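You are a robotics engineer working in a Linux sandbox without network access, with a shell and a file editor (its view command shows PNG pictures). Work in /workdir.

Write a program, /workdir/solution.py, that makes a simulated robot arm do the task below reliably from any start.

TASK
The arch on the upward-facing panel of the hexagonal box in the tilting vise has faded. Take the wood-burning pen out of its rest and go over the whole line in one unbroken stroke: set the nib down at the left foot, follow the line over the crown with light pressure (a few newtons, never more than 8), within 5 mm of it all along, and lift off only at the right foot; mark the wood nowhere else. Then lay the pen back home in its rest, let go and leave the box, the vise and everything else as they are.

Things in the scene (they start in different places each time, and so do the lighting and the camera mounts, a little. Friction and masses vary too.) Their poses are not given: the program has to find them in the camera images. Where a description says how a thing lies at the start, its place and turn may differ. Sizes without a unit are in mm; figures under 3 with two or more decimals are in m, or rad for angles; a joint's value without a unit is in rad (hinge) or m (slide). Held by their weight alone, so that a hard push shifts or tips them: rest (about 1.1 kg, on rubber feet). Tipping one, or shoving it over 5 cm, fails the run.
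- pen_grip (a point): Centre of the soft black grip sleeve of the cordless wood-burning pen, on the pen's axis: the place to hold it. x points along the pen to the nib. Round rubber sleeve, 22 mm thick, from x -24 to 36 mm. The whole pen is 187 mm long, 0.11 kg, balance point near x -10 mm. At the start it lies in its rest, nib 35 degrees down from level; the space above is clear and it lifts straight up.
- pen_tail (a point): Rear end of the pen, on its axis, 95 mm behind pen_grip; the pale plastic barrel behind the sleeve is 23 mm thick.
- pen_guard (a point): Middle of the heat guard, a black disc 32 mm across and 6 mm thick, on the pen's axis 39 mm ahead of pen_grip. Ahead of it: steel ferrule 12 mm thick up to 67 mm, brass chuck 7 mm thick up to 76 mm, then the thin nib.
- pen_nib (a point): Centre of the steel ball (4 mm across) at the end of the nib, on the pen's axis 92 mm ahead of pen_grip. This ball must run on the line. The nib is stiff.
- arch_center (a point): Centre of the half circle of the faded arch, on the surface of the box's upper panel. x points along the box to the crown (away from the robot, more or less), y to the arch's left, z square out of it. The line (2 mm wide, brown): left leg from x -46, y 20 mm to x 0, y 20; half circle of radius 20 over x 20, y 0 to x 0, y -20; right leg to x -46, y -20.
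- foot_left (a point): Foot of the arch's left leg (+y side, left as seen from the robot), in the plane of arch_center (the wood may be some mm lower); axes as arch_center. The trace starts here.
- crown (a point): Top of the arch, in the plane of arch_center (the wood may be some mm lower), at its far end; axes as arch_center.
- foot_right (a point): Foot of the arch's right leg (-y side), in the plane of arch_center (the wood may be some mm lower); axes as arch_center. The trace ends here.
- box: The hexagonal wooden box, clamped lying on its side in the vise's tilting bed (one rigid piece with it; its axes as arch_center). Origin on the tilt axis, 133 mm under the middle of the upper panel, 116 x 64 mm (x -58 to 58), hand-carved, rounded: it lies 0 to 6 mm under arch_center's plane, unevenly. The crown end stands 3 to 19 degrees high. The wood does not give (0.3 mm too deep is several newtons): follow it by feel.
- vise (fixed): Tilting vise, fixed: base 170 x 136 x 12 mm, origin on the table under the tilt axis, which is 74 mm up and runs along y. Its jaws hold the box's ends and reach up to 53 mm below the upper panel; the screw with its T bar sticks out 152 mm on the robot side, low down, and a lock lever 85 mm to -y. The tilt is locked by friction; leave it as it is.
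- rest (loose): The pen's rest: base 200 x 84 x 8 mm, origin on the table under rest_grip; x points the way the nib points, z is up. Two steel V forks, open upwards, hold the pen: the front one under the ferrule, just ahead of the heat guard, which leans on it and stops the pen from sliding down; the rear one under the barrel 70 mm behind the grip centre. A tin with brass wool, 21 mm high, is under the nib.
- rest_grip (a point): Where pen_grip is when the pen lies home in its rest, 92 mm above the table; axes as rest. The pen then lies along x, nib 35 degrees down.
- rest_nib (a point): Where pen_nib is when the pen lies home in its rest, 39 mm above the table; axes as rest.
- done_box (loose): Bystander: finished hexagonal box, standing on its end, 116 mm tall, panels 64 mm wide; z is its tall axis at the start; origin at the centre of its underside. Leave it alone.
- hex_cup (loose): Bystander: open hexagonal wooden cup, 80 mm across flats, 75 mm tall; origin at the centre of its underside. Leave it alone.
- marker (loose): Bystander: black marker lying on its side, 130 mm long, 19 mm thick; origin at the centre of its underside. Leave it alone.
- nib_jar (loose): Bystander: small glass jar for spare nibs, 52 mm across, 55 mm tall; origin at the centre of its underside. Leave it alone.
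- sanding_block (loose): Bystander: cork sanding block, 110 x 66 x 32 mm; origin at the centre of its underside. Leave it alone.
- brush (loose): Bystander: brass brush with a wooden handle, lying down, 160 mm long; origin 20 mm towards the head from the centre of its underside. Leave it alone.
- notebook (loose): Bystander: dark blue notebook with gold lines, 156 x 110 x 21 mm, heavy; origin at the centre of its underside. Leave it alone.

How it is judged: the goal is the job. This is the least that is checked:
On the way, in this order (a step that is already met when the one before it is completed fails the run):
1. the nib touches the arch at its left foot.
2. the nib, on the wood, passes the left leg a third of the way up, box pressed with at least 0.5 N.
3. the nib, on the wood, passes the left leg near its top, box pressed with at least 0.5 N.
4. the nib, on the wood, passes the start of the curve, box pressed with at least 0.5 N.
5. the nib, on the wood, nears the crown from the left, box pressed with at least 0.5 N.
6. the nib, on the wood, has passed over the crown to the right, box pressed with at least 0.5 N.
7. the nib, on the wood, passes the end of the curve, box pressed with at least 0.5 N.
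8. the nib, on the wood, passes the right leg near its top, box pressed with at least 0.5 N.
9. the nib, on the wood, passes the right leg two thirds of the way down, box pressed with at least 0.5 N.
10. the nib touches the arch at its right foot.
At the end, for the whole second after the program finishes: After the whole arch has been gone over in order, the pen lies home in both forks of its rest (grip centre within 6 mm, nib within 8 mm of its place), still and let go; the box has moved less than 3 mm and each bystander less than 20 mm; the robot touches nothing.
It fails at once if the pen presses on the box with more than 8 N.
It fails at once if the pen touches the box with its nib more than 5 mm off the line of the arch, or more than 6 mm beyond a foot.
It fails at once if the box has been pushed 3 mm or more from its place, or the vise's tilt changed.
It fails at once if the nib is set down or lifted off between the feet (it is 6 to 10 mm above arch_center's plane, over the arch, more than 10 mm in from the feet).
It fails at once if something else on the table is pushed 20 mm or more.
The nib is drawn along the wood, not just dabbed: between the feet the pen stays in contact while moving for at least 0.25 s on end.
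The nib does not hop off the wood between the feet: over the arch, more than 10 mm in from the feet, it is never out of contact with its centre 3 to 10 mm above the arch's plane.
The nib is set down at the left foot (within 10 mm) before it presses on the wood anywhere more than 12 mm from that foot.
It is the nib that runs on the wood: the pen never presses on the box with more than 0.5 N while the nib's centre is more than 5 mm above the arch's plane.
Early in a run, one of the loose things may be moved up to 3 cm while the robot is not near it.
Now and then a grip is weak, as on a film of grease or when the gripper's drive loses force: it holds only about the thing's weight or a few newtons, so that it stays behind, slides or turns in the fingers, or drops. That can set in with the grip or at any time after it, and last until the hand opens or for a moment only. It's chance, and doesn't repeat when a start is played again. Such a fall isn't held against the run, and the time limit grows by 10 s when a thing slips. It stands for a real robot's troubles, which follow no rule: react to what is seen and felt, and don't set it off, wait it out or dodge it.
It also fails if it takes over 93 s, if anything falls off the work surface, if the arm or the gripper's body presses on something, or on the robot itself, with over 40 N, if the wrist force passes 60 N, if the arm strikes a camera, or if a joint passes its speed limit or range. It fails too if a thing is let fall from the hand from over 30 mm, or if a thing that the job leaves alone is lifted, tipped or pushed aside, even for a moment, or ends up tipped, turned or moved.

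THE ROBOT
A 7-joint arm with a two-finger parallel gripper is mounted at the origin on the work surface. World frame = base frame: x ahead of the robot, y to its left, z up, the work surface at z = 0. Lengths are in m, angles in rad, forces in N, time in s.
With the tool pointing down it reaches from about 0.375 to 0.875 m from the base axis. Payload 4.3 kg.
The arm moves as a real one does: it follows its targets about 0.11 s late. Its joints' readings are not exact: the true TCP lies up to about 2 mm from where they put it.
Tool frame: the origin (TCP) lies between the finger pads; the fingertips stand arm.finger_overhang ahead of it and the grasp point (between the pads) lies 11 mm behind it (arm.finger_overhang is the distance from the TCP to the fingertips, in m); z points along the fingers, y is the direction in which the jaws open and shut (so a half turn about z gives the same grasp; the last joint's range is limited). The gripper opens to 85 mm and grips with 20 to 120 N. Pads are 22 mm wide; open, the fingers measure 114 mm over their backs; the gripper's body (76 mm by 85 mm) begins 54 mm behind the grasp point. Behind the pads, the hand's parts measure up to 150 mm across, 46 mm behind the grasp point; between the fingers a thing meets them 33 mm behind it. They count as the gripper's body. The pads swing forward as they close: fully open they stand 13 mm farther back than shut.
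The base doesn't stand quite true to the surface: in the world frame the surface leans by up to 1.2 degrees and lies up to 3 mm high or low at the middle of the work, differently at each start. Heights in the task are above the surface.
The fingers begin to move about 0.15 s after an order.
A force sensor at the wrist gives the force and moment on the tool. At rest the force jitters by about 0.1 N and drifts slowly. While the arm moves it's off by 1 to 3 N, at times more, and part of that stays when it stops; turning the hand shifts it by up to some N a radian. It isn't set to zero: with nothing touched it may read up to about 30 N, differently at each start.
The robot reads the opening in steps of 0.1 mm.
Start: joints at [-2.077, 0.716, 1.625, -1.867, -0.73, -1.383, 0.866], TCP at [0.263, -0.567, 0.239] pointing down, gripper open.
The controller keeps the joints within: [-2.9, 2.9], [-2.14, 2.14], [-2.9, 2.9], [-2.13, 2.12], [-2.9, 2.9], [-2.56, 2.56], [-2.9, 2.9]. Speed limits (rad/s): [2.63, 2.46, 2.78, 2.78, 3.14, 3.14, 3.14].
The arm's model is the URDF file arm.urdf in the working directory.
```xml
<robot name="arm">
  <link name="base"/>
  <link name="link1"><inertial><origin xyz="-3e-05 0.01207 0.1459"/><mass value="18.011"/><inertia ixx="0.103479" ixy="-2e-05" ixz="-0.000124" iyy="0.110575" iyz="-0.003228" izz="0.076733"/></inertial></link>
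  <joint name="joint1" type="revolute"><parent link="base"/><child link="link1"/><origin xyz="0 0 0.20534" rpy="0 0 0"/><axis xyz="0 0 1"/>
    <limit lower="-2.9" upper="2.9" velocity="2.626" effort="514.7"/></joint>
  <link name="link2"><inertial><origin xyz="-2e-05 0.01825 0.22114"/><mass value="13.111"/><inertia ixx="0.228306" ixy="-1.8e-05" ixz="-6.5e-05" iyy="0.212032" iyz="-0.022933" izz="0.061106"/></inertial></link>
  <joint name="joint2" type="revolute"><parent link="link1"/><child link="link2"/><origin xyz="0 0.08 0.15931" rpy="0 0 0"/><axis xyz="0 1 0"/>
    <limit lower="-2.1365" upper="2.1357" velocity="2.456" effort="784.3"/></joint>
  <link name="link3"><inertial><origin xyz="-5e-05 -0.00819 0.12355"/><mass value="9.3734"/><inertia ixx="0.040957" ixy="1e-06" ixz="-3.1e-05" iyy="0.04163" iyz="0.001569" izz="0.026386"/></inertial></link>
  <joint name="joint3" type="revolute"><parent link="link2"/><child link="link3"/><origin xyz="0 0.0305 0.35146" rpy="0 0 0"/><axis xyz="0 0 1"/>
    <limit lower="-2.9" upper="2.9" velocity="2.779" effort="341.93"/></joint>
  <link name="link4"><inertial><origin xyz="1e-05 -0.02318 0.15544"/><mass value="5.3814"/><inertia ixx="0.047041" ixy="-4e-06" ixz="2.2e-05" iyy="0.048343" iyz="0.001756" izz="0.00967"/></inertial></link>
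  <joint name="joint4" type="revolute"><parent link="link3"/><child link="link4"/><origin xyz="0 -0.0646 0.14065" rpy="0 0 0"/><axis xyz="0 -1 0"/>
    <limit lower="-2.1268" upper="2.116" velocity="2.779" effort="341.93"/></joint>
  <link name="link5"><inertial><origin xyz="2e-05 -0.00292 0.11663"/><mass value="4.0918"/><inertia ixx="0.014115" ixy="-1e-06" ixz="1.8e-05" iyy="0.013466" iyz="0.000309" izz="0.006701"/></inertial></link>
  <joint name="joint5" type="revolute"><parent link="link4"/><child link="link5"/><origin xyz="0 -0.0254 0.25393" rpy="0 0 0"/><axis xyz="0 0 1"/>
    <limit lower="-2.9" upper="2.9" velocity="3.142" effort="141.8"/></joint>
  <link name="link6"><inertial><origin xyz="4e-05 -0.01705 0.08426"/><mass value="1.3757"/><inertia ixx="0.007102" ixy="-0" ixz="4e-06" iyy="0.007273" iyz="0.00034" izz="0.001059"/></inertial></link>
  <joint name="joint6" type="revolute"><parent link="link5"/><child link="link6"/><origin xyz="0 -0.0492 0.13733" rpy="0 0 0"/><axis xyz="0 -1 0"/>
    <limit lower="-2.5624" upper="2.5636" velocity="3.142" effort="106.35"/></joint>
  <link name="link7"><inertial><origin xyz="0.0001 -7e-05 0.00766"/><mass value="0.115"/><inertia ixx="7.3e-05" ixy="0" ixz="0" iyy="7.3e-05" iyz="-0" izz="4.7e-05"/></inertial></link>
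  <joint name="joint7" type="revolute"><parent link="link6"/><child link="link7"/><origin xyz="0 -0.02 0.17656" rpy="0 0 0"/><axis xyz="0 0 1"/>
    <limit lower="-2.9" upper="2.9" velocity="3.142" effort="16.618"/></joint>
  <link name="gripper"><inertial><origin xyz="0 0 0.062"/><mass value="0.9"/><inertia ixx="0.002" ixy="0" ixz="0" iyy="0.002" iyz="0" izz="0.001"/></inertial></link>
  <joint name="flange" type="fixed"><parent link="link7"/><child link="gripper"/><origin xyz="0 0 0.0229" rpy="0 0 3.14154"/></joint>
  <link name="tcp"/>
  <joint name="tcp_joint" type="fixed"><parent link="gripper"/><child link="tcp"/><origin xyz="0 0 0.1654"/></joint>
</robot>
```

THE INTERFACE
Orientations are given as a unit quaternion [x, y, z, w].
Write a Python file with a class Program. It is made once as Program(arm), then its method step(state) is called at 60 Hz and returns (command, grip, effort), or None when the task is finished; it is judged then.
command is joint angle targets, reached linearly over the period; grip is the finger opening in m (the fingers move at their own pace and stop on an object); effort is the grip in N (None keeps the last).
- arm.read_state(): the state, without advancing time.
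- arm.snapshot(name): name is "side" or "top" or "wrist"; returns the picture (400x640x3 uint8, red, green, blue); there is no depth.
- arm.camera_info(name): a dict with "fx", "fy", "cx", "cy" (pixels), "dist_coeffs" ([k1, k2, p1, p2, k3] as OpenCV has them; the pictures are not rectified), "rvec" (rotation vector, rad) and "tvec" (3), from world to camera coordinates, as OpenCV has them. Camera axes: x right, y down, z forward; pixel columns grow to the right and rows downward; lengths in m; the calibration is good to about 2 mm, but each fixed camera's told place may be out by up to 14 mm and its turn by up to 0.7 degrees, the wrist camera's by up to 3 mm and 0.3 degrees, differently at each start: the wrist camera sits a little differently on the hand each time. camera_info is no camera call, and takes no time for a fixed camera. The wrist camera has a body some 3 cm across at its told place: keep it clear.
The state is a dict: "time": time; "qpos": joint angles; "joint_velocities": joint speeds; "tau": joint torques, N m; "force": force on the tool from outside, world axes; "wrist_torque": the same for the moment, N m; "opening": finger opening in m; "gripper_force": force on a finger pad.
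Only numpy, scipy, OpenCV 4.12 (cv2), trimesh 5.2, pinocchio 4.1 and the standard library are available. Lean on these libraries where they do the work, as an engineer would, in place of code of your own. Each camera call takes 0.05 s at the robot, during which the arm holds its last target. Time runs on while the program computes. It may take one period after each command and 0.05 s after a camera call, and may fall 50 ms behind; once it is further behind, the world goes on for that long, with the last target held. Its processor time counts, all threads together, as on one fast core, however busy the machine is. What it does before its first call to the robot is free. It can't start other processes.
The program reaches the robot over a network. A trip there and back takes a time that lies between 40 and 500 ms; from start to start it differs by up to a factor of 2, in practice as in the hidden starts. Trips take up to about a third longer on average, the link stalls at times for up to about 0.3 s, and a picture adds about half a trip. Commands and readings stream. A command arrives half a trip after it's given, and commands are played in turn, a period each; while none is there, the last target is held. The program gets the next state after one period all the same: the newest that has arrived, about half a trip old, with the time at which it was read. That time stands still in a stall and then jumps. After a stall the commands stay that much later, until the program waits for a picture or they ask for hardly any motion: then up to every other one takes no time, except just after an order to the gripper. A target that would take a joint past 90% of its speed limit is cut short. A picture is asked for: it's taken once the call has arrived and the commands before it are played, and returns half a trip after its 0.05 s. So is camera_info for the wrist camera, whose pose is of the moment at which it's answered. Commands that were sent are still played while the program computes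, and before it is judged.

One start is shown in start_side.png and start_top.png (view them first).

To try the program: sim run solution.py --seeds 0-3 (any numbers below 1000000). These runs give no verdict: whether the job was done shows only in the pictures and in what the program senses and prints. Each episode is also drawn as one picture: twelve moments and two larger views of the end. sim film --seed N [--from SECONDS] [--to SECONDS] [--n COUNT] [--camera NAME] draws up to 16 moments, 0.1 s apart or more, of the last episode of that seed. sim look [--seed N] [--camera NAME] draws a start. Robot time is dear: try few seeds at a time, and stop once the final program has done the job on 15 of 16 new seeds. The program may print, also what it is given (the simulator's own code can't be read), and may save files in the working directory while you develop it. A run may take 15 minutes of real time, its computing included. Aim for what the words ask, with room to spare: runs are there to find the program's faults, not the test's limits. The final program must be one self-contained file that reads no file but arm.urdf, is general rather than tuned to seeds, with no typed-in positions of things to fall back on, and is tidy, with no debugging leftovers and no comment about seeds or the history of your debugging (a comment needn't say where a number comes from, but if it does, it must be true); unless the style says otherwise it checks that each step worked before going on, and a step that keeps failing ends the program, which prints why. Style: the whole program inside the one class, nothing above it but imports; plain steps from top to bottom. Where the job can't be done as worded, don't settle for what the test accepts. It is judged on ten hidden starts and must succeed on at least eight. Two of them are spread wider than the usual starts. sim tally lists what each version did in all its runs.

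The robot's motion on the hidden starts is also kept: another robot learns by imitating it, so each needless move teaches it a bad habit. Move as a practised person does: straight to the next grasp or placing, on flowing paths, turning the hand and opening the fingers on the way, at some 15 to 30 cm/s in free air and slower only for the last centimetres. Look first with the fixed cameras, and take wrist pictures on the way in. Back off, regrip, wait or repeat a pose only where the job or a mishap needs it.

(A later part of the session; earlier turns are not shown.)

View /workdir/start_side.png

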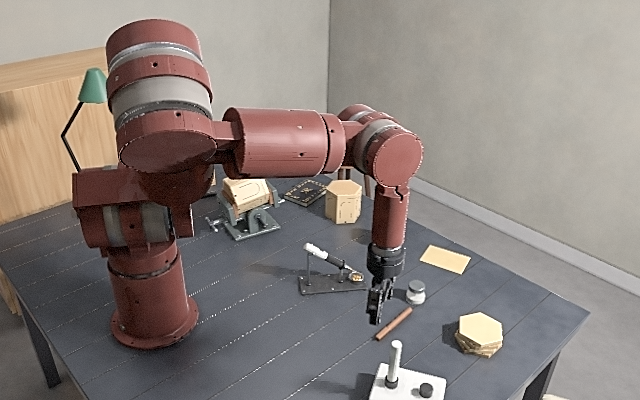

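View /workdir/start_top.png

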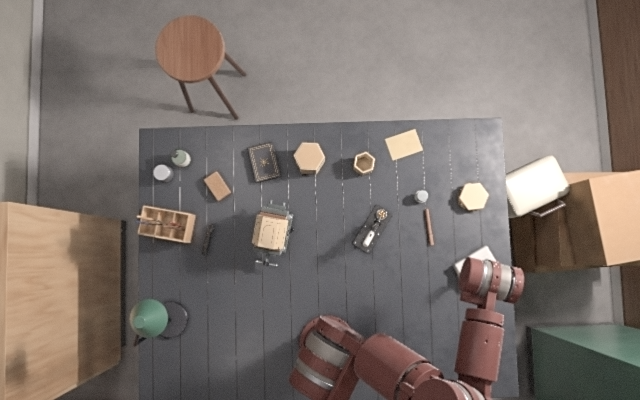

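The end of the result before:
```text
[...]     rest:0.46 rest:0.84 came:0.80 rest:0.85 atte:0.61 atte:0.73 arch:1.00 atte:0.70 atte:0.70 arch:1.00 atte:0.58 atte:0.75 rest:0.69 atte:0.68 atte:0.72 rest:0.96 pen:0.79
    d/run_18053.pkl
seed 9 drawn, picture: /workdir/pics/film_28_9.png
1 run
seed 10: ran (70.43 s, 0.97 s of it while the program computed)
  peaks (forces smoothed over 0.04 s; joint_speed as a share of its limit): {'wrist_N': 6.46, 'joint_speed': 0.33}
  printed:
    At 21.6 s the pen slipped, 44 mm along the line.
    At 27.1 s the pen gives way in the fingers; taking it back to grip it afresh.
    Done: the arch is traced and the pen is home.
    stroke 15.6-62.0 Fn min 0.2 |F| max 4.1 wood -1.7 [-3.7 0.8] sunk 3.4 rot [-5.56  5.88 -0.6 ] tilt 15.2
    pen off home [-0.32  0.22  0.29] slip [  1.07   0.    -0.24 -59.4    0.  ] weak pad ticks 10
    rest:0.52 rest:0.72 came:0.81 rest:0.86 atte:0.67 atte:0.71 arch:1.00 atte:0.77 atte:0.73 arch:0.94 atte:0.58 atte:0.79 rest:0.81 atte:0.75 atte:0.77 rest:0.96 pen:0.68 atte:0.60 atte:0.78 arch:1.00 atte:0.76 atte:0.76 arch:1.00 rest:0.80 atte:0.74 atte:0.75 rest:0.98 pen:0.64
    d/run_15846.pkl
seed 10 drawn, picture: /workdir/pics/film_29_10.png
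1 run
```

```bash
cd /workdir; sed -n 1,470p solution.py
```

```bash
cd /workdir; sed -n '471,900p' solution.py; awk 'length>120{print NR": "length}' solution.py; wc -l solution.py
```

```text
import itertools

import cv2
import numpy as np
import pinocchio as pin
from scipy import ndimage
from scipy.interpolate import BSpline
from scipy.optimize import nnls


class Program:
    """Takes the wood-burning pen, traces the arch by feel and lays the pen back home.

    job() lists the steps. Steps that take time are generators which yield once per control period.
    Poses are 4x4 matrices; units are m, rad, N and s.
    """

    class Stop(Exception):
        """A step has failed for good."""

    class Loose(Exception):
        """The pen is still in the hand, but not held well enough to draw with."""

    class Lost(Exception):
        """The pen is neither in the hand nor known to be in its rest."""

    DT = 1 / 60
    TRIES = 5

    # The hand.
    WIDE_OPEN = 0.085
    AJAR = 0.048
    EFFORT = 80
    LIGHT_EFFORT = 20
    DOWN = np.diag([1.0, -1.0, -1.0])
    TRAVEL_SPEED = 0.28
    CLOSE_SPEED = 0.12
    FINGER_ROW = 290  # below this row the wrist picture shows mostly the fingers
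    ELBOW_SPEED = 1.0
    BRAKING = 1.5

    # The pen, in its own axes. Its round parts are (from x, to x, radius); a part without length is a rim.
    PEN_DIP = np.radians(35)
    HOLD_AT = -0.010
    NIB = np.array([0.092, 0, 0])
    BARREL = [(-0.088, -0.030, 0.0115)]
    COLLAR = [(-0.024, -0.024, 0.0115)]
    RIBS = [(x, x, 0.011) for x in (0.0031, 0.0102, 0.0172, 0.0243)]
    SLEEVE_AND_GUARD = [(0.010, 0.032, 0.0106), (0.0374, 0.0374, 0.0154), (0.038, 0.040, 0.0154),
                        (0.041, 0.041, 0.0154)]
    POINT = [(0.048, 0.065, 0.0059), (0.067, 0.067, 0.0045), (0.069, 0.075, 0.0034), (0.076, 0.076, 0.0028),
             (0.079, 0.088, 0.0012)]

    # The rest, in its own axes.
    TIN = np.array([0.0775, 0, 0.021])
    SCREWS = np.array([[x, y, 0.009] for x in (-0.001, -0.086) for y in (-0.032, 0.032)])

    # The arch and the stroke.
    LEG = 0.046
    RADIUS = 0.020
    LENGTH = 2 * LEG + np.pi * RADIUS
    PRESSURE = 2.6
    GIVE = 0.00065  # m/N by which the nib yields, square to the pen, as the pen flexes in the pads
    STROKE_SPEED = 0.009
    JOINT_CREEP = 0.006  # least joint speed in the stroke, so that no joint sticks

    def __init__(self, arm):
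        cv2.setNumThreads(1)
        self.arm = arm
        self.model = pin.buildModelFromUrdf("arm.urdf")
        self.data = self.model.createData()
        self.tcp = self.model.getFrameId("tcp")
        self.random = np.random.default_rng(0)
        self.pen_in_rest = self.pose([0, 0, 0.092], self.turn(0, self.PEN_DIP))
        self.pen_on_table = self.pose([0, 0, 0.0147], self.turn(0, np.radians(-2)))
        self.grip, self.effort = self.WIDE_OPEN, self.EFFORT
        self.holding = False
        self.traced = False
        self.steps = self.job()

    def step(self, state):
        self.state = state
        if self.pads_press():
            self.last_pressed = state["time"]
        try:
            next(self.steps)
        except StopIteration:
            return None
        except self.Stop as reason:
            print(f"Stopped: {reason}.")
            return None
        return self.q, self.grip, self.effort

    # ---------------------------------------------------------------- the job

    def job(self):
        self.survey()
        yield from self.approach_rest()
        for _ in range(self.TRIES):
            try:
                if self.pen is None:
                    yield from self.find_pen()
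                if not self.pen_is_home():
                    yield from self.take_pen()
                    yield from self.lay_pen_home()
                if not self.traced:
                    yield from self.take_pen()
                    yield from self.burn_arch()
                    yield from self.lay_pen_home()
            except self.Lost as reason:
                print(f"At {self.state['time']:.1f} s {reason}; looking for it.")
                self.pen = None
                continue
            if self.traced:
                print("Done: the arch is traced and the pen is home.")
                return
        raise self.Stop(f"the pen could not be kept hold of in {self.TRIES} tries")

    def survey(self):
        """Finds the rest and the box roughly, from above."""
        self.q = np.array(self.state["qpos"])
        self.wrist_info = self.arm.camera_info("wrist")
        self.mount = np.linalg.inv(self.hand(self.q)) @ self.camera_pose(self.wrist_info)
        self.top = self.look("top")
        self.box = self.spot_box(self.top)
        self.rest_guesses = self.spot_pens(self.top, self.pen_in_rest, self.loaded_rest_score, np.radians(100))

    def approach_rest(self):
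        """Comes down over the pen, measuring it from afar and again from close by."""
        for guess in self.rest_guesses:
            over = guess @ self.pose([0.005, 0, 0.28], self.DOWN)
            yield from self.travel([self.raised(self.between(self.hand(self.q), over, 0.4), 0.06), over])
            far = self.look("wrist")
            if self.measure_rest(far, guess, loaded=True):
                break
        else:
            raise self.Stop("the pen and its rest were not found")
        yield from self.travel([self.backed_off(self.writing_grasp(self.rest @ self.pen_in_rest), 0.065)])
        near = self.look("wrist")
        self.calibrate_camera([far, near])
        if not self.measure_rest(near, self.rest, loaded=True):
            raise self.Stop("the pen and its rest could not be made out from close by")
        self.pen = self.rest @ self.pen_in_rest
        # The top camera misplaces the box by about as much as it did the rest.
        self.box[:2, 3] += (self.rest - guess)[:2, 3]

    def take_pen(self):
        """Grips the sleeve at the balance point, and grips afresh if the fingers do not press."""
        home = self.taken_from_rest = self.pen_is_home()
        if home:
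            short = (np.linalg.inv(self.rest @ self.pen_in_rest) @ self.pen)[0, 3]
            self.pen = self.rest @ self.pen_in_rest @ self.pose([short, 0, 0])
        grasp = self.writing_grasp(self.pen) if home else self.pickup_grasp(self.pen)
        self.grip = self.AJAR
        if not (yield from self.travel([self.backed_off(grasp, 0.035), grasp], self.CLOSE_SPEED if home else 0.05,
                                       halt=self.bump_sense())):
            raise self.Lost("the hand met something on the way to the pen")
        for _ in range(3):
            self.grip, self.effort = 0.0, self.EFFORT
            firm = yield from self.wait_for(self.pads_press, 1.0)
            if not 0.016 < self.state["opening"] < 0.026:
                raise self.Lost("the fingers missed the pen")
            if firm:
                self.holding = True
                self.gripped_as = self.pen_in_hand = np.linalg.inv(grasp) @ self.pen
                self.slip, self.askew = np.zeros(5), False
                return
            yield from self.let_go()
        raise self.Stop("the gripper does not build up its force")

    def burn_arch(self):
        """One try at the stroke. A pen that works loose has to go back to its rest to be gripped afresh."""
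        try:
            yield from self.approach_arch()
            self.plan_stroke()
            if (yield from self.touch_down()):
                yield from self.draw()
            yield from self.lift_off()
            if not self.traced:
                raise self.Loose("the pen gives way in the fingers")
        except self.Loose as reason:
            print(f"At {self.state['time']:.1f} s {reason}; taking it back to grip it afresh.")

    def approach_arch(self):
        """Carries the pen to just above the left foot, measuring arch and nib in the same pictures on the way."""
        start = self.hand(self.q)
        rough = self.arch_pose(self.box, np.radians(12))
        beside = 0.072 if start[1, 3] > self.box[1, 3] else -0.055
        way = [self.raised(start, 0.06), self.raised(start, 0.13)]
        for _ in range(3):
            self.choose_slant(rough)
            over = self.writing_pose(rough, [0.032 + 0.1 * (self.slant - self.PEN_DIP), beside, 0.08])
            arrived = yield from self.travel(way + [self.gate(self.hand(self.q), over), over],
                                             halt=lambda: self.state["time"] > self.last_pressed + 0.3)
            whole = self.look("wrist")
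            self.check_hold(whole)
            if not arrived:
                raise self.Loose("the grip failed on the way to the box")
            rough = self.spot_arch(whole)
            if self.measure_arch([whole], rough):
                break
            way, beside = [], 1.15 * beside
        else:
            raise self.Stop("the arch could not be made out")
        self.choose_slant(self.arch)
        hover = self.line(0) + [0, 0, 0.018]
        for _ in range(3):
            way = [self.writing_pose(self.arch, hover + [0, 0, 0.025]), self.writing_pose(self.arch, hover)]
            yield from self.travel(way, 0.18, halt=lambda: not self.pads_press())
            feet = self.look("wrist")
            self.check_hold(feet)
            if self.measure_arch([whole, feet], self.arch) and np.linalg.norm(self.nib_at(self.q) - hover) < 0.006:
                return
        raise self.Loose("the nib could not be brought over the left foot")

    def choose_slant(self, arch):
        """Holds the pen low, where it gives most, or as much steeper as keeps the wrist away from the base."""
        for slant in np.radians(np.arange(32, 48)):
            self.slant = slant
            if self.wrist_radius(self.writing_pose(arch, self.line(0))) > 0.34:
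                break
        self.give = self.GIVE * np.cos(self.slant) ** 2

    def plan_stroke(self):
        """Chooses the way in which each joint is to turn throughout the stroke.

        A joint that reverses sticks and then jumps, which moves the nib by a millimetre or two. The ball nib
        leaves the hand free to turn a little, so the arch can be drawn without any joint reversing.
        """
        self.along, self.relief = 0.0, []
        self.attitude = self.hand(self.q)[:3, :3]
        path = [self.line(0) + [0, 0, height] for height in (0.018, 0.006, 0.003)]
        path += [self.line(s) for s in np.linspace(0, self.LENGTH, 11)]
        period = self.LENGTH / 10 / self.STROKE_SPEED
        velocities = np.diff(path, axis=0) / period

        def rehearse(senses, velocities):
            q, total = self.q, 0.0
            for velocity in velocities:
                rates, strain = self.one_way_rates(q, velocity, senses)
                q, total = q + period * rates, total + strain ** 2
            return total + np.maximum(np.abs(q) - self.model.upperPositionLimit + 0.15, 0).sum()

        choices = np.array(list(itertools.product((-1.0, 1.0), repeat=7)))
        promising = sorted(choices, key=lambda senses: rehearse(senses, velocities[1:2]))[:24]
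        self.senses = min(promising, key=lambda senses: rehearse(senses, velocities))

    def touch_down(self):
        """Sets the nib on the left foot, measuring the pen anew if it may have slipped. Tells whether it is down."""
        for lowest in (-0.005, -0.009, -0.009):
            touched, slipped = yield from self.lower_nib(lowest)
            if touched and not slipped and self.felt_wood() < 0.004:
                return True
            if not self.remeasure_pen() or not self.pads_press():
                return False
            if touched:
                return True
        return False

    def lower_nib(self, lowest):
        """Lowers the nib, zeroing the force on the way. Tells whether it touched and whether the pads slackened."""
        height, slackened = self.nib_at(self.q)[2], False
        self.no_force = self.state["force"]
        forces = [self.no_force] * 16
        while height > lowest and not (slackened and self.pads_press()):
            height -= np.clip(2 * (height - 0.003), 0.0025, 0.015) * self.DT
            yield from self.steer(self.line(0) + [0, 0, height])
            slackened = slackened or not self.pads_press()
            forces.append(self.state["force"])
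            self.no_force = np.mean(forces[-60:-15], 0)
            if (np.mean(forces[-3:], 0) - self.no_force) @ self.arch[:3, 2] > (0.7 if height < 0.004 else 1.5):
                return True, slackened
        return False, slackened

    def remeasure_pen(self):
        """Measures the pen where it stands, allowing for its flexing under load. Tells whether it was seen."""
        seen = self.measure_held_pen(self.look("wrist"), slipped=True)
        self.pen_in_hand = self.pen_in_hand @ self.pose([0, 0, -self.give * self.pressure() / np.cos(self.slant)])
        return seen

    def draw(self):
        """Draws on to the right foot. After a slip it measures the pen anew, without lifting it, and carries on."""
        gave_way = 0
        for _ in range(6):
            firm = yield from self.follow_line()
            if firm and self.along >= self.LENGTH:
                self.traced = True
                return
            print(f"At {self.state['time']:.1f} s the pen slipped, {1000 * self.along:.0f} mm along the line.")
            gave_way = 0 if firm else gave_way + 1
            if not self.remeasure_pen() or not self.pads_press() or gave_way == 2:
                break
        yield from self.slide_to_foot()

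    def follow_line(self):
        """Follows the line by feel up to its end or a slip. Tells whether the nib then presses on the wood."""
        wood = self.felt_wood()
        expected = min(wood, self.relief[-1][1]) if self.relief else wood
        flex = self.give * self.PRESSURE
        speed, slipped = 0.0, False
        give_up_at = self.state["time"] + 45
        while self.state["time"] < give_up_at:
            pressure = self.pressure()
            wood += 0.25 * (self.felt_wood() - wood)
            # The wood falls away only gently: if the hand sinks faster, the pen is turning in the fingers.
            expected -= (0.25 * speed + 0.0002) * self.DT
            if pressure > 0.7:
                expected = max(expected, wood)
            sunk = max(expected - wood, 0)
            slipped = slipped or sunk > 0.0015 or not self.pads_press()
            # As the pen turns, the nib moves forward as well as up.
            aim = self.line(self.along) + [-np.tan(self.slant) * (flex + sunk), 0, wood - flex]
            self.relief.append((self.along, expected))
            lead = np.linalg.norm((aim - self.nib_at(self.state["qpos"]))[:2])
            if sunk > 0.0035:
                return False
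            if pressure > 0.6 * self.PRESSURE and (slipped or self.along >= self.LENGTH and lead < 0.002):
                return True
            # Slow down while the pressure is off, or the readings lag far behind.
            pace = min(np.interp(pressure, [0.7, 1.9, 3.4, 5.0], [0, 1, 1, 0]), np.interp(lead, [0.003, 0.005], [1, 0]))
            speed += np.clip(pace * self.STROKE_SPEED - speed, -0.05 * self.DT, 0.012 * self.DT)
            self.along = min(self.along + speed * self.DT, self.LENGTH)
            yield from self.steer(aim)
        return False

    def slide_to_foot(self):
        """Leads a loose pen along the line, at the heights felt so far, to the nearer foot, where it may be lifted."""
        end = 0.0 if self.along < self.LENGTH / 2 else self.LENGTH
        way = np.linspace(self.along, end, 1 + int(abs(end - self.along) / self.STROKE_SPEED / self.DT))
        heights = np.interp(np.minimum(way, self.LENGTH - way), *np.transpose(self.relief)) - 0.02 * abs(way - way[0])
        wood = self.felt_wood()
        for s, height in zip(way, heights - heights[0] + self.nib_at(self.q)[2]):
            wood += 0.25 * (self.felt_wood() - wood)
            yield from self.steer(self.line(s) + [0, 0, max(height, wood - self.give * self.PRESSURE)])

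    def lift_off(self):
        start = self.nib_at(self.q)
        for share in np.linspace(0, 1, 24):
            yield from self.steer(start + [0, 0, 0.004 * share ** 2])

    def lay_pen_home(self):
        """Carries the pen to its rest, measures both, lays it in the forks, lets go and checks how it lies."""
        yield from self.put_down_if_askew()
        start = self.hand(self.q)
        over = self.pose(self.rest[:3, :3] @ [0.012, 0, 0.075]) @ self.laying_pose()
        way = [over]
        if np.linalg.norm((over - start)[:2, 3]) > 0.03:
            up = self.way_up(start)
            way = up + [self.gate(over, up[-1]), self.raised(over, 0.07), over]
        yield from self.travel(way)
        for _ in range(3):
            view = self.look("wrist")
            if not self.measure_rest(view, self.rest, loaded=False):
                print("The rest is hard to make out behind the pen; going by where it was last measured.")
            self.measure_held_pen(view)
            yield from self.put_down_if_askew()
            home, bumped, pressed = self.laying_pose(), self.bump_sense(), self.pads_press()
            if (yield from self.travel([self.raised(home, 0.05), self.raised(home, 0.03), home], self.CLOSE_SPEED,
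                                       halt=lambda: bumped() or pressed and not self.pads_press())):
                break
            yield from self.travel([self.raised(self.hand(self.q), 0.02), self.raised(home, 0.07)])
        else:
            raise self.Stop("the pen does not go down into its forks")
        yield from self.let_go()
        clear = self.backed_off(self.writing_grasp(self.rest @ self.pen_in_rest), 0.08)
        yield from self.travel([self.backed_off(home, 0.05), clear])
        if not self.sees_pen_home(self.look("wrist")):
            raise self.Lost("the pen does not lie home in its rest")

    def put_down_if_askew(self):
        """A pen that has swung too far to go into its rest is laid on the table, trailing its tail, to be picked up."""
        if not self.askew:
            return
        low = self.raised(self.spot_clear_place(self.top), self.rest[2, 3] + 0.019) @ self.pose([0, 0, 0], self.DOWN)
        behind = low @ self.pose([-0.08, 0, -0.09])
        yield from self.travel(self.way_up(self.hand(self.q)) + self.way_up(behind)[::-1] + [behind])
        self.effort = self.LIGHT_EFFORT
        yield from self.travel([low @ self.pose([-0.02, 0, -0.045]), low], 0.05, halt=self.bump_sense(20))
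        raise self.Lost("the pen had swung round in the fingers and was put down")

    def find_pen(self):
        """Looks for the pen under the hand, then at the rest and where the top camera suspects it; ends above it."""
        yield from self.let_go()
        places = [self.hand(self.q)]
        for _ in range(5):
            x, y, _ = places.pop(0)[:3, 3]
            vantage = self.from_polar([np.clip(np.hypot(x, y), 0.36, 0.7), np.arctan2(y, x), 0.30, 0, 0, 0])
            yield from self.travel(self.way_up(self.hand(self.q)) + [vantage])
            far = self.look("wrist")
            pen = self.spot_stray_pen(far)
            if pen is not None:
                break
            if not places:
                places = [self.rest] + self.spot_pens(self.look("top"), self.pen_on_table, self.pen_score, np.pi)
                places.sort(key=lambda place: np.linalg.norm((place - vantage)[:2, 3]))
        else:
            raise self.Stop("the pen is nowhere to be seen")
        at_rest = np.linalg.norm((pen - self.rest)[:2, 3]) < 0.02
        if not at_rest and np.all(np.abs((np.linalg.inv(self.box) @ pen)[:2, 3]) < [0.19, 0.14]):
            raise self.Stop("the pen has fallen too close to the vise to be picked up")
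        over = self.raised(self.pickup_grasp(pen), 0.10)
        yield from self.travel(self.way_up(over)[::-1] + [over])
        near = self.look("wrist")
        if not (at_rest and self.sees_pen_home(near)):
            self.pen, found = self.fit_pen([far, near], pen, [0.006, 0.004, 0.012, 0.1, 0.03])
            if found < 0.4:
                raise self.Lost("the pen has moved again")

    def sees_pen_home(self, view):
        self.measure_rest(view, self.rest, loaded=False)
        self.pen, found = self.fit_pen([view], self.rest @ self.pen_in_rest, [0.003, 0.001, 0.001, 0.015, 0.015])
        return found > 0.5 and self.pen_is_home()

    # ---------------------------------------------------------------- feeling and checking

    def pads_press(self):
        return self.state["gripper_force"] > 0.7 * self.EFFORT

    def pen_is_gone(self):
        return self.holding and self.state["opening"] < 0.010

    def pen_is_home(self):
        offset = np.linalg.inv(self.rest @ self.pen_in_rest) @ self.pen
        return np.linalg.norm(offset[:3, 3]) < 0.0045 and np.linalg.norm(self.apply(offset, self.NIB) - self.NIB) < 0.006

    def check_hold(self, view):
        if not self.measure_held_pen(view) or np.any(np.abs(self.slip[[0, 2, 3]]) > [0.012, 0.008, 0.25]):
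            raise self.Loose("the pen has shifted far in the fingers")
        if not self.pads_press():
            raise self.Loose("the pen is held only weakly")

    def bump_sense(self, limit=10):
        """A test of whether the hand has run into something since now."""
        before = np.array(self.state["force"])
        return lambda: np.linalg.norm(self.state["force"] - before) > limit

    def pressure(self):
        return (self.state["force"] - self.no_force) @ self.arch[:3, 2]

    def felt_wood(self):
        """The height over the arch's plane at which the nib would just touch the wood."""
        return self.nib_at(self.state["qpos"])[2] + self.give * self.pressure()

    # ---------------------------------------------------------------- moving

    def wait_for(self, condition, seconds):
        """Holds still until the condition is met or the time is up; tells which."""
        end = self.state["time"] + seconds
        while not condition() and self.state["time"] < end:
            yield
        return condition()

    def let_go(self):
        self.holding, self.grip = False, self.AJAR
        if not (yield from self.wait_for(lambda: self.state["opening"] > 0.028, 2.0)):
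            raise self.Stop("the fingers do not open")

    def travel(self, poses, speed=TRAVEL_SPEED, halt=lambda: False):
        """One flowing move to the last pose, rounding off the others. Brakes on halt(); tells whether it arrived."""
        length, pose_at = self.route([self.hand(self.q)] + poses)
        swing = self.q[2] - self.elbow_for(pose_at(0))
        ramp = 0.45
        duration = max(length / speed, abs(self.q[2] - self.elbow_for(poses[-1])) / self.ELBOW_SPEED, 0.2) + ramp
        times = np.linspace(0, duration, 400)
        shares = np.cumsum(np.sin(np.pi / 2 * np.minimum(np.minimum(times, duration - times) / ramp, 1)) ** 2)
        time, pace = 0.0, 1.0
        while time < duration and pace > 0:
            if pace < 1 or halt() or self.pen_is_gone():
                pace -= self.BRAKING * self.DT / speed
            time += max(pace, 0) * self.DT
```

```text
            share = np.interp(time, times, shares / shares[-1])
            target = pose_at(share)
            goal = self.joints_for(target, self.elbow_for(target) + (1 - share) * swing)
            if goal is None:
                raise self.Stop("the way leads out of the arm's reach")
            periods = int(np.max(np.abs(goal - self.q) / (0.75 * self.model.velocityLimit * self.DT))) + 1
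            for q in np.linspace(self.q, goal, periods + 1)[1:]:
                self.q = q
                yield
        yield from self.wait_for(self.has_caught_up, 1.0)
        if self.pen_is_gone():
            raise self.Lost("the pen has slipped out of the fingers")
        return pace == 1

    def route(self, poses):
        """A spline that swings around the arm's base: its length, and its pose for a share of that length."""
        points = np.array([self.to_polar(pose) for pose in poses])
        degree = min(2, len(points) - 1)
        curve = BSpline(np.r_[[0] * degree, np.linspace(0, 1, len(points) - degree + 1), [1] * degree], points, degree)
        marks = np.linspace(0, 1, 400)
        strides = np.diff(curve(marks) * [1, points[:, 0].mean(), 1, 0.15, 0.3, 0.3], axis=0)
        way = np.r_[0, np.cumsum(np.linalg.norm(strides, axis=1))]
        return way[-1], lambda share: self.from_polar(curve(np.interp(share * way[-1], way, marks)))

    def has_caught_up(self):
        return np.abs(self.state["qpos"] - self.q).max() < 0.004 and np.abs(self.state["joint_velocities"]).max() < 0.04

    def steer(self, aim):
        """One period of moving the nib towards a point in the arch's axes, each joint turning its planned way."""
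        if self.pen_is_gone():
            raise self.Lost("the pen has slipped out of the fingers")
        velocity = np.clip((aim - self.nib_at(self.q)) / self.DT, -0.02, 0.02)
        self.q = self.q + self.DT * self.one_way_rates(self.q, velocity, self.senses)[0]
        if np.any(np.abs(self.q) > self.model.upperPositionLimit - 0.01):
            raise self.Stop("a joint has reached the end of its range in the stroke")
        yield

    def one_way_rates(self, q, velocity, senses):
        """Joint speeds of the given signs that give the nib its velocity and turn the hand least, and their cost."""
        rotation, jacobian = self.hand(q)[:3, :3], self.jacobian(q)
        at_nib = jacobian[:3] - pin.skew(rotation @ self.apply(self.pen_in_hand, self.NIB)) @ jacobian[3:]
        rows = np.vstack([300 * at_nib, jacobian[3:], 0.25 * np.eye(7)]) * senses
        turn_back = 0.1 * pin.log3(self.attitude @ rotation.T)
        wanted = np.concatenate([300 * self.arch[:3, :3] @ velocity, turn_back, np.zeros(7)])
        extra, strain = nnls(rows, wanted - rows.sum(1) * self.JOINT_CREEP)
        return senses * (self.JOINT_CREEP + extra), strain

    def joints_for(self, target, elbow):
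        """Inverse kinematics with the third joint, which swings the elbow, given. None if out of reach."""
        q, free = self.q.copy(), [0, 1, 3, 4, 5, 6]
        q[2] = elbow
        for _ in range(25):
            at = self.hand(q)
            error = np.concatenate([target[:3, 3] - at[:3, 3], pin.log3(target[:3, :3] @ at[:3, :3].T)])
            if np.abs(error).max() < 1e-6:
                return q if np.all(np.abs(q) < self.model.upperPositionLimit - 0.01) else None
            change = np.linalg.solve(self.jacobian(q)[:, free], error)
            q[free] += change * min(1, 0.4 / np.abs(change).max())
        return None

    def elbow_for(self, hand):
        """The third joint's angle: elbow upright, or swung aside where the arm would fold up or stretch out."""
        return np.interp(self.wrist_radius(hand), [0.28, 0.36, 0.45, 0.53, 0.72, 0.85], [-1.25, -0.75, -0.35, 0, 0, 1])

    def wrist_radius(self, hand):
        return np.linalg.norm(self.backed_off(hand, 0.365)[:2, 3])

    def hand(self, q):
        pin.framesForwardKinematics(self.model, self.data, np.asarray(q))
        return self.data.oMf[self.tcp].homogeneous

    def jacobian(self, q):
        return pin.computeFrameJacobian(self.model, self.data, q, self.tcp, pin.LOCAL_WORLD_ALIGNED)

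    def nib_at(self, q):
        """Where the nib is, in the arch's axes."""
        return self.apply(np.linalg.inv(self.arch) @ self.hand(q) @ self.pen_in_hand, self.NIB)

    # ---------------------------------------------------------------- poses of the hand

    def writing_grasp(self, pen):
        """The hand on the pen, slanted so that the wrist camera sees the nib."""
        return pen @ self.pose([self.HOLD_AT, 0, 0], self.turn(0, np.radians(-22)) @ self.DOWN) @ self.pose([0, 0, 0.011])

    def pickup_grasp(self, pen):
        """The hand on a stray pen, shallow enough for the fingertips to clear the table."""
        heading = self.turn(np.arctan2(pen[1, 0], pen[0, 0]), np.clip(np.arcsin(-pen[2, 0]) - 0.4, -0.2, 0.3))
        return self.pose(self.apply(pen, np.array([self.HOLD_AT, 0, 0])), heading @ self.DOWN) @ self.pose([0, 0, 0.001])

    def writing_pose(self, arch, point):
        """The hand with the nib at a point given in the arch's axes."""
        pen = arch @ self.pose(point, self.turn(0, self.slant)) @ self.pose(-self.NIB)
        return pen @ np.linalg.inv(self.pen_in_hand)

    def laying_pose(self):
        """The hand with the pen just above its hard forks, and the guard just behind the front one."""
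        gap = 0.0015 if self.taken_from_rest and not self.slip.any() else 0.004
        pen = self.raised(self.rest @ self.pen_in_rest @ self.pose([-0.0007, 0, 0]), gap)
        return pen @ np.linalg.inv(self.shifted_pen(self.gripped_as, self.slip))

    def way_up(self, hand):
        """Two poses straight above the given one, the second high enough to pass over everything."""
        return [self.raised(hand, share * max(0.32 - hand[2, 3], 0.01)) for share in (0.5, 1)]

    def gate(self, low, high):
        """The pose, on the way between a low and a high one, from which the hand has to be up to clear the box."""
        distance = max(np.linalg.norm((high - low)[:2, 3]), 0.01)
        room = np.linalg.norm((self.box - low)[:2, 3]) - 0.28
        gate = self.between(low, high, np.clip(room / distance, 0, 0.5))
        return self.raised(gate, high[2, 3] - gate[2, 3])

    # ---------------------------------------------------------------- finding things roughly

    def spot_pens(self, view, lie, score, twist):
        """The three likeliest places of a pen that lies as given, turned by up to twist from straight ahead."""
        barrel = self.apply(lie, np.array([-0.06, 0, 0]))
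        size = 0.008 * view["info"]["fx"] / (view["pose"][2, 3] - barrel[2])
        blobs = cv2.GaussianBlur(view["pale"], (0, 0), size) - cv2.blur(view["pale"], (round(10 * size),) * 2)
        if view["info"] is self.wrist_info:
            blobs[self.FINGER_ROW:] = 0
        ahead, aside, yaw = self.grid(np.linspace(-0.024, 0.024, 7) - barrel[0], [-0.002, 0.002],
                                      np.arange(-twist, twist, 0.1)).T
        around = np.c_[ahead * np.cos(yaw) - aside * np.sin(yaw), ahead * np.sin(yaw) + aside * np.cos(yaw), yaw]
        places = (self.peaks(view, blobs * (view["yellow"] < 0.09), barrel[2], 20)[:, None] + around).reshape(-1, 3)
        scores, guesses = score(view, places, lie), []
        while len(guesses) < 3 and scores.max(initial=0) > 0:
            guesses.append(self.best_place(places, scores))
            scores[np.linalg.norm(places[:, :2] - guesses[-1][:2, 3], axis=1) < 0.05] = 0
        return guesses

    def spot_stray_pen(self, view):
        """The pen's pose wherever it lies: in its rest, on the table or across something. None if it is not seen."""
        def guesses():
            yield self.rest @ self.pen_in_rest
            for lie in (self.pen_on_table, self.pose([0, 0, 0.045], self.turn(0, 0.2)), self.pen_in_rest):
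                for place in self.spot_pens(view, lie, self.stray_pen_score, np.pi)[:2]:
                    yield self.search(lambda places: self.stray_pen_score(view, places, lie), place, 0.01, 0.15) @ lie

        best, most = None, 0.5
        for guess in guesses():
            pen, found = self.fit_pen([view], guess, [0.005, 0.003, 0.004, 0.06, 0.05])
            if found > most and self.has_pen_colours(view, pen):
                best, most = pen, found + 0.05
            if most > 0.75:
                break
        return best

    def has_pen_colours(self, view, pen):
        """Whether the picture shows a colourless pale barrel, a dark sleeve and a brass chuck where they belong."""
        def along(layer, start, end, ys):
            points = self.apply(pen, self.grid(np.linspace(start, end, 10), ys, [0]))
            return self.sample(view[layer], self.project(view, points))

        across = [-0.007, 0, 0.007]
        barrel, sleeve = along("pale", -0.088, -0.03, across), along("pale", -0.018, 0.03, across)
        tint = np.median(along("yellow", -0.088, -0.03, across))
        return (pen[2, 3] > 0 and np.percentile(barrel, 25) > np.percentile(sleeve, 80) + 0.25 and tint < 0.08
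                and np.median(along("yellow", 0.069, 0.075, [0])) > np.median(along("yellow", -0.018, 0.03, across)) + 0.03)

    def pen_score(self, view, places, lie):
        """A pale barrel, darker on both sides and behind, with a dark sleeve ahead of it."""
        def pale(xs, ys):
            return self.probe(view, "pale", places, self.apply(lie, self.grid(xs, ys, [0]))).mean(1)

        barrel = np.minimum(pale([-0.085, -0.07], [-0.004, 0.004]), pale([-0.06, -0.033], [-0.004, 0.004]))
        beside = np.maximum(pale([-0.085, -0.055, -0.035], [-0.021]), pale([-0.085, -0.055, -0.035], [0.021]))
        sleeve = pale([-0.015, -0.003, 0.012, 0.028], [0])
        behind = pale([-0.115], [0])
        return np.tanh(np.maximum(barrel - [beside, sleeve, behind], 0) / [[0.7], [1.0], [0.4]]).prod(0)

    def stray_pen_score(self, view, places, lie):
        """A pen whose brass chuck is yellower than all else about it."""
        def yellow(xs, ys):
            return self.probe(view, "yellow", places, self.apply(lie, self.grid(xs, ys, [0]))).mean(1)

        chuck = yellow([0.068, 0.076], [-0.003, 0.003])
        others = yellow([-0.06, 0.03], [-0.02, 0.02])
        return self.pen_score(view, places, lie) * np.clip(chuck - others + 0.01, 0, 0.06)

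    def wool_score(self, view, places):
        """A lone yellow spot where the rest has its brass wool."""
        wool = self.probe(view, "yellow", places, self.circle(self.TIN, 0.011, 8)[1:]).mean(1)
        around = self.probe(view, "yellow", places, self.circle(self.TIN, 0.036, 12)[1:])
        return np.maximum(wool - np.sort(around, 1)[:, -3], 0)

    def loaded_rest_score(self, view, places, lie):
        return self.pen_score(view, places, lie) * self.wool_score(view, places)

    def spot_rest(self, view, guess, loaded):
        """The rest near a guess: by the pen and the wool or, when it is empty, by the wool and the bright screws."""
        if loaded:
            return self.search(lambda places: self.loaded_rest_score(view, places, self.pen_in_rest), guess)
        dots = cv2.GaussianBlur(view["pale"], (0, 0), 2.5) - cv2.GaussianBlur(view["pale"], (0, 0), 6)
        view["dots"] = cv2.GaussianBlur(np.clip(dots, 0, 0.25), (0, 0), 3)
        return self.search(lambda places: self.wool_score(view, places)
                           * (0.1 + self.probe(view, "dots", places, self.SCREWS).mean(1)), guess)

    def spot_box(self, view):
        """A square of wood with a reddish lid and the vise's green jaw at its far end."""
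        red, green, blue = cv2.split(cv2.GaussianBlur(view["image"].astype(np.float32), (0, 0), 0.8))
        view["wood"] = np.clip((view["yellow"] - 0.05) / 0.08, 0, 1)
        view["green"] = (green - 0.7 * red - 0.3 * blue) / (green + 20)
        shifts, across = np.linspace(-0.016, 0.016, 5), np.linspace(-0.06, 0.06, 5)
        around = self.grid(shifts, shifts, np.radians(np.arange(-52, 53, 4)))
        places = (self.peaks(view, cv2.GaussianBlur(view["wood"], (0, 0), 9), 0.18, 7)[:, None] + around).reshape(-1, 3)

        def mean(layer, xs, ys, z):
            return self.probe(view, layer, places, self.grid(xs, ys, [z])).mean(1)

        outside = (mean("wood", [-0.083, 0.083], across, 0.17) + mean("wood", across, [-0.078, 0.078], 0.16)) / 2
        jaw, lid = mean("green", [0.089], 0.6 * across, 0.17), mean("green", [0.062], 0.6 * across, 0.19)
        panel = mean("green", [0], 0.6 * across, 0.19)
        ends = np.clip(jaw - lid, -0.1, 0.1) + np.clip(panel - lid, -0.05, 0.05)
        return self.best_place(places, (mean("wood", across, across, 0.18) - outside) * (1 + 6 * ends))

    def spot_arch(self, view):
        """The thin dark line of the right shape on the panel that faces up."""
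        grey = view["grey"]
        closed = cv2.morphologyEx(grey, cv2.MORPH_CLOSE, np.ones((9, 9)))
        on_wood = cv2.blur(view["yellow"], (9, 9)) > 0.03
        line = ((closed - grey > 0.06 * closed) & on_wood).astype(np.uint8)
        view["line"] = np.exp(-cv2.distanceTransform(1 - line, cv2.DIST_L2, 3) / 3)
        points = np.array([self.line(s) for s in np.linspace(0, self.LENGTH, 17)])
        blank = np.r_[self.grid([-0.04, -0.02, 0], [0], [0]), self.grid([-0.052], [-0.02, 0.02], [0])]
        arch = self.arch_pose(np.eye(4), np.radians(11))

        def score(places):
            return (self.probe(view, "line", places, self.apply(arch, points)).mean(1)
                    - 0.5 * self.probe(view, "line", places, self.apply(arch, blank)).mean(1))

        self.box = self.search(score, self.box)
        return self.box @ arch

    def spot_clear_place(self, view):
        """A bare patch of the table with room for pen and hand, away from the vise and otherwise near the rest."""
        smooth = cv2.medianBlur(view["pale"], 3)
        view["clutter"] = np.clip(cv2.morphologyEx(smooth, cv2.MORPH_GRADIENT, np.ones((3, 3))) - 0.08, 0, 0.2)
        radius, bearing = self.grid(np.arange(0.46, 0.65, 0.02), np.arange(-0.9, 0.9, 0.03)).T
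        places = np.c_[radius * np.cos(bearing), radius * np.sin(bearing), bearing]
        places = places[np.linalg.norm(places[:, :2] - self.box[:2, 3], axis=1) > 0.22]
        patch = self.grid(np.arange(-0.15, 0.13, 0.01), np.arange(-0.09, 0.091, 0.01), [0])
        distance = np.linalg.norm(places[:, :2] - self.rest[:2, 3], axis=1)
        return self.best_place(places, -self.probe(view, "clutter", places, patch).mean(1) - 0.003 * distance)

    def search(self, score, guess, shift=0.065, twist=0.3):
        """The best place on the table near a guess, on a coarse grid and then on a fine one."""
        for reach, stride, angle in ((shift, 0.005, twist), (0.006, 0.0015, 0.3 * twist)):
            shifts = np.arange(-reach, reach + stride / 2, stride)
            places = self.grid(shifts, shifts, np.linspace(-angle, angle, 7))
            places += [*guess[:2, 3], np.arctan2(guess[1, 0], guess[0, 0])]
            guess = self.best_place(places, score(places))
        return guess

    def peaks(self, view, layer, z, count):
        """The strongest peaks of a layer that lie within reach, as places (x, y, 0)."""
        rows, columns = np.nonzero((layer == cv2.dilate(layer, np.ones((7, 7)))) & (layer > 0.1 * layer.max()))
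        points = self.unproject(view, np.c_[columns, rows], z) * [1, 1, 0]
        near = (np.abs(np.linalg.norm(points, axis=1) - 0.6) < 0.32) & (points[:, 0] > 0.15)
        return points[near][np.argsort(-layer[rows, columns][near])[:count]]

    def probe(self, view, layer, places, points):
        """A layer's values at a thing's points, for each place (x, y, yaw) at which the thing might stand."""
        cos, sin = np.cos(places[:, 2:]), np.sin(places[:, 2:])
        x, y, z = points.T
        world = np.broadcast_arrays(places[:, :1] + cos * x - sin * y, places[:, 1:2] + sin * x + cos * y, z)
        return self.sample(view[layer], self.project(view, np.stack(world, -1)))

    def best_place(self, places, scores):
        x, y, yaw = places[np.argmax(scores)]
        return self.pose([x, y, 0], self.turn(yaw))

    # ---------------------------------------------------------------- measuring things closely

    def calibrate_camera(self, views):
        """Corrects the wrist camera's place on the hand by where it sees the pads of the open fingers."""
        x, inner, outer, tip, root = 0.0107, 0.0426, 0.0496, -0.0088, -0.0437
        edges = np.array([[[-0.007, inner, tip + 0.002], [0.007, inner, tip + 0.002]],
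                          [[-x, inner, -0.012], [-x, inner, -0.028]],
                          [[x, inner, -0.012], [x, inner, -0.040]],
                          [[x, outer, -0.010], [x, outer, -0.040]],
                          [[x, inner + 0.002, tip], [x, outer - 0.001, tip]],
                          [[x, inner + 0.002, root], [x, outer - 0.001, root]]])
        lines = [np.linspace(*(edge * [1, side, 1]), 6) for edge in edges for side in (-1, 1)]
        shift, found = self.fit([dict(view, pose=self.mount) for view in views],
                                lambda shift, view: [(line - shift, 0) for line in lines], [0.0016] * 3, (16, 2, 2))
        if found > 0.45:
            self.mount[:3, 3] += shift
            for view in views:
                view["pose"] = view["hand"] @ self.mount

    def measure_rest(self, view, guess, loaded):
        """Updates the rest's pose, searching around the guess if it is not there. Tells whether it was seen."""
        height, lean = (0.005, 0.004) if loaded else (0.0005, 0.001)
        rest, found = self.fit_rest(view, guess, loaded, [0.002, 0.002, height / 2, lean, lean, 0.01])
        if found < 0.6:
            moved = self.raised(self.spot_rest(view, guess, loaded), guess[2, 3])
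            elsewhere = self.fit_rest(view, moved, loaded, [0.004, 0.004, height, lean, lean, 0.05])
            if elsewhere[1] > found + 0.1:
                rest, found = elsewhere
        # The arm returns to a place more exactly than it measures one: keep the old pose unless the rest has moved.
        if found > 0.45 and (loaded or np.abs(self.apply(rest, self.SCREWS) - self.apply(guess, self.SCREWS)).max() > 0.003):
            self.rest = rest
        return found > 0.45

    def fit_rest(self, view, guess, loaded, spread):
        marks = [(self.circle(self.TIN, 0.0213, 28), 1)] + [(self.circle(screw, 0.003, 6), 0) for screw in self.SCREWS]
        parts = self.BARREL + self.COLLAR + self.POINT if loaded else []

        def outline(x, view):
            rest = guess @ self.nudge(x)
            return ([(self.apply(rest, line), kind) for line, kind in marks]
                    + self.pen_outline(rest @ self.pen_in_rest, view, parts))

        x, found = self.fit([view], outline, spread, (12, 3, 2))
        return guess @ self.nudge(x), found

    def measure_arch(self, views, guess):
        """Updates the arch's pose from its line and the ends of its legs. Tells whether it was seen well.

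        The parameters are the pose (6), a sideways error allowed to all but the last and closest view (2),
        and the heights of the uneven wood along the line (9).
        """
        along, knots = np.linspace(0, self.LENGTH, 63), np.linspace(0, self.LENGTH, 9)
        flat = np.array([self.line(s) for s in along])
        leg_end = self.grid([0], np.linspace(-0.0005, 0.0005, 5), [0])

        def outline(x, view):
            arch = guess @ self.nudge(x[:6]) @ self.pose([0, 0, 0] if view is views[-1] else [x[6], x[7], 0])
            line = np.c_[flat[:, :2], np.interp(along, knots, x[8:])]
            return [(self.apply(arch, line[1:-1]), -1)] + [(self.apply(arch, foot + leg_end), 0) for foot in line[[0, -1]]]

        spread = [0.004, 0.004, 0.008, 0.008, 0.1, 0.05] + [0.0007] * 2 + [0.001] * 9
        x, found = self.fit(views, outline, spread, (12, 3, 2))
        arch = guess @ self.nudge(x[:6])
        good = found > 0.7 and 0.18 < arch[2, 3] < 0.225 and self.in_plain_view(views[0], self.apply(arch, flat))
        if good:
            self.arch = arch
        return good

    def in_plain_view(self, view, points):
        """Whether the points are in the picture, most of them at least, and none is hidden by the held pen."""
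        pixels = self.project(view, points)
        stations = np.linspace(0, self.NIB[0], 24)
        pen = self.project(view, self.apply(view["hand"] @ self.pen_in_hand, self.grid(stations, [0], [0])))
        half_widths = np.interp(stations, [0.033, 0.035, 0.044, 0.046, 0.068, 0.078], [32, 42, 42, 20, 20, 10])
        gaps = np.abs(pixels[:, None] - pen)
        return np.mean(pixels[:, 1] > 3) > 0.75 and not np.any((gaps[..., 0] < half_widths) & (gaps[..., 1] < 6))

    def measure_held_pen(self, view, slipped=False):
        """Updates the pen's slip (x, y, z, pitch, yaw) since it was gripped. Tells whether the pen was seen."""
        view = dict(view, pose=self.mount)

        def attempt(start, spread, reaches):
            def outline(x, view):
                pen = self.shifted_pen(self.gripped_as, start + x)
                ball = self.circle([0, 0, 0], 0.002, 16)[8:] @ view["pose"][:3, :3].T + self.apply(pen, self.NIB)
                ribs = [(line[::2], 1) for line, _ in self.pen_outline(pen, view, self.RIBS)]
                return self.pen_outline(pen, view, self.COLLAR + self.SLEEVE_AND_GUARD + self.POINT) + ribs + [(ball, 0)]

            x, found = self.fit([view], outline, spread, reaches)
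            return start + x, found

        slip = self.slip
        shift, found = attempt(slip, [0.0007, 0.0004, 0.0003, 0.004, 0.003], (4, 2))
        for pitch in (0, -0.2, 0.2, -0.4, 0.4):
            other, other_found = attempt(self.slip + [0, 0, 0, pitch, 0], [0.005, 0.0004, 0.004, 0.08, 0.003], (28, 8, 2, 2))
            # One picture tells little about depth, so a small change has to fit much better to count as a slip.
            large = np.any(np.abs(other - self.slip)[[0, 2, 3]] > [0.0015, 0.0035, 0.04])
            if other_found > found + (0.04 if large or slipped else 0.15):
                shift, found, slip = other, other_found, other * [1, 0, 1, 1, 0]
            if found > 0.58:
                break
        seen = found > 0.5
        if seen:
            self.slip, self.pen_in_hand = slip, self.shifted_pen(self.gripped_as, shift)
        self.askew = not seen or abs(self.slip[3]) > 0.5
        return seen

    def fit_pen(self, views, guess, spread):
        """The pose of a pen that is not in the hand, and the share of its outline that was found."""
        parts = self.BARREL + self.COLLAR + self.SLEEVE_AND_GUARD + self.POINT
        x, found = self.fit(views, lambda x, view: self.pen_outline(self.shifted_pen(guess, x), view, parts),
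                            spread, (16, 3, 2))
        return self.shifted_pen(guess, x), found

    def pen_outline(self, pen, view, parts):
        """The edges that a camera sees of the pen's round parts: both sides of a length, the near side of a rim."""
        _, y, z = self.apply(np.linalg.inv(pen), view["pose"][:3, 3])
        facing, lines = np.arctan2(z, y), []
        for start, end, radius in parts:
            half = np.arccos(min(radius / np.hypot(y, z), 1))
            if start == end:
                runs = [(start, facing + half * np.linspace(-0.8, 0.8, 9))]
            else:
                runs = [(np.linspace(start, end, 2 + int((end - start) / 0.004)), facing + a) for a in (-half, half)]
            for x, angle in runs:
                line = np.stack(np.broadcast_arrays(x, radius * np.cos(angle), radius * np.sin(angle)), 1)
                lines.append((self.apply(pen, line), 0))
        return lines

    def fit(self, views, outline, spread, reaches):
        """Fits a model to the pictures; returns its parameters and the least share of its lines found in one.

        outline(parameters, view) lists the model's lines, each with its kind: 0 an edge, 1 a light stripe,
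        -1 a dark one. The parameters are expected near zero, within spread. Each round looks a reach, in
        pixels, to either side of the lines: the wide rounds search, the narrow ones refine by least squares.
        """
        spread = np.array(spread)
        x, unit = np.zeros(len(spread)), np.eye(len(spread))

        def pieces(x, view):
            lines = outline(x * spread, view)
            starts = self.project(view, np.vstack([line[:-1] for line, _ in lines]))
            ends = self.project(view, np.vstack([line[1:] for line, _ in lines]))
            kinds = np.concatenate([[kind] * (len(line) - 1) for line, kind in lines])
            return (starts + ends) / 2, ends - starts, kinds

        for reach in reaches:
            steps, strength, slopes = np.arange(-reach, reach + 0.1, 0.25), [], []
            for view in views:
                middle, along, kinds = pieces(x, view)
                across = along[:, ::-1] * [1, -1] / np.linalg.norm(along, axis=1, keepdims=True)
                seen = np.all((middle > 3) & (middle < [636, 365]), 1)
                moved = np.array([pieces(x + 0.01 * d, view)[0] - middle for d in unit])
                slopes.append((moved * across).sum(2).T[seen] / 0.01)
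                strength.append(self.line_strength(view, middle, along, across, kinds, reach)[seen])
            counts = [len(rows) for rows in slopes]
            strength, slopes = np.vstack(strength), np.vstack(slopes)
            if len(slopes) < 15:
                return x * spread, 0.0
424: 121
553: 122
558: 121
628: 124
771: 125
800: 123
828: 121
836: 125
967: 122
1035 solution.py
```

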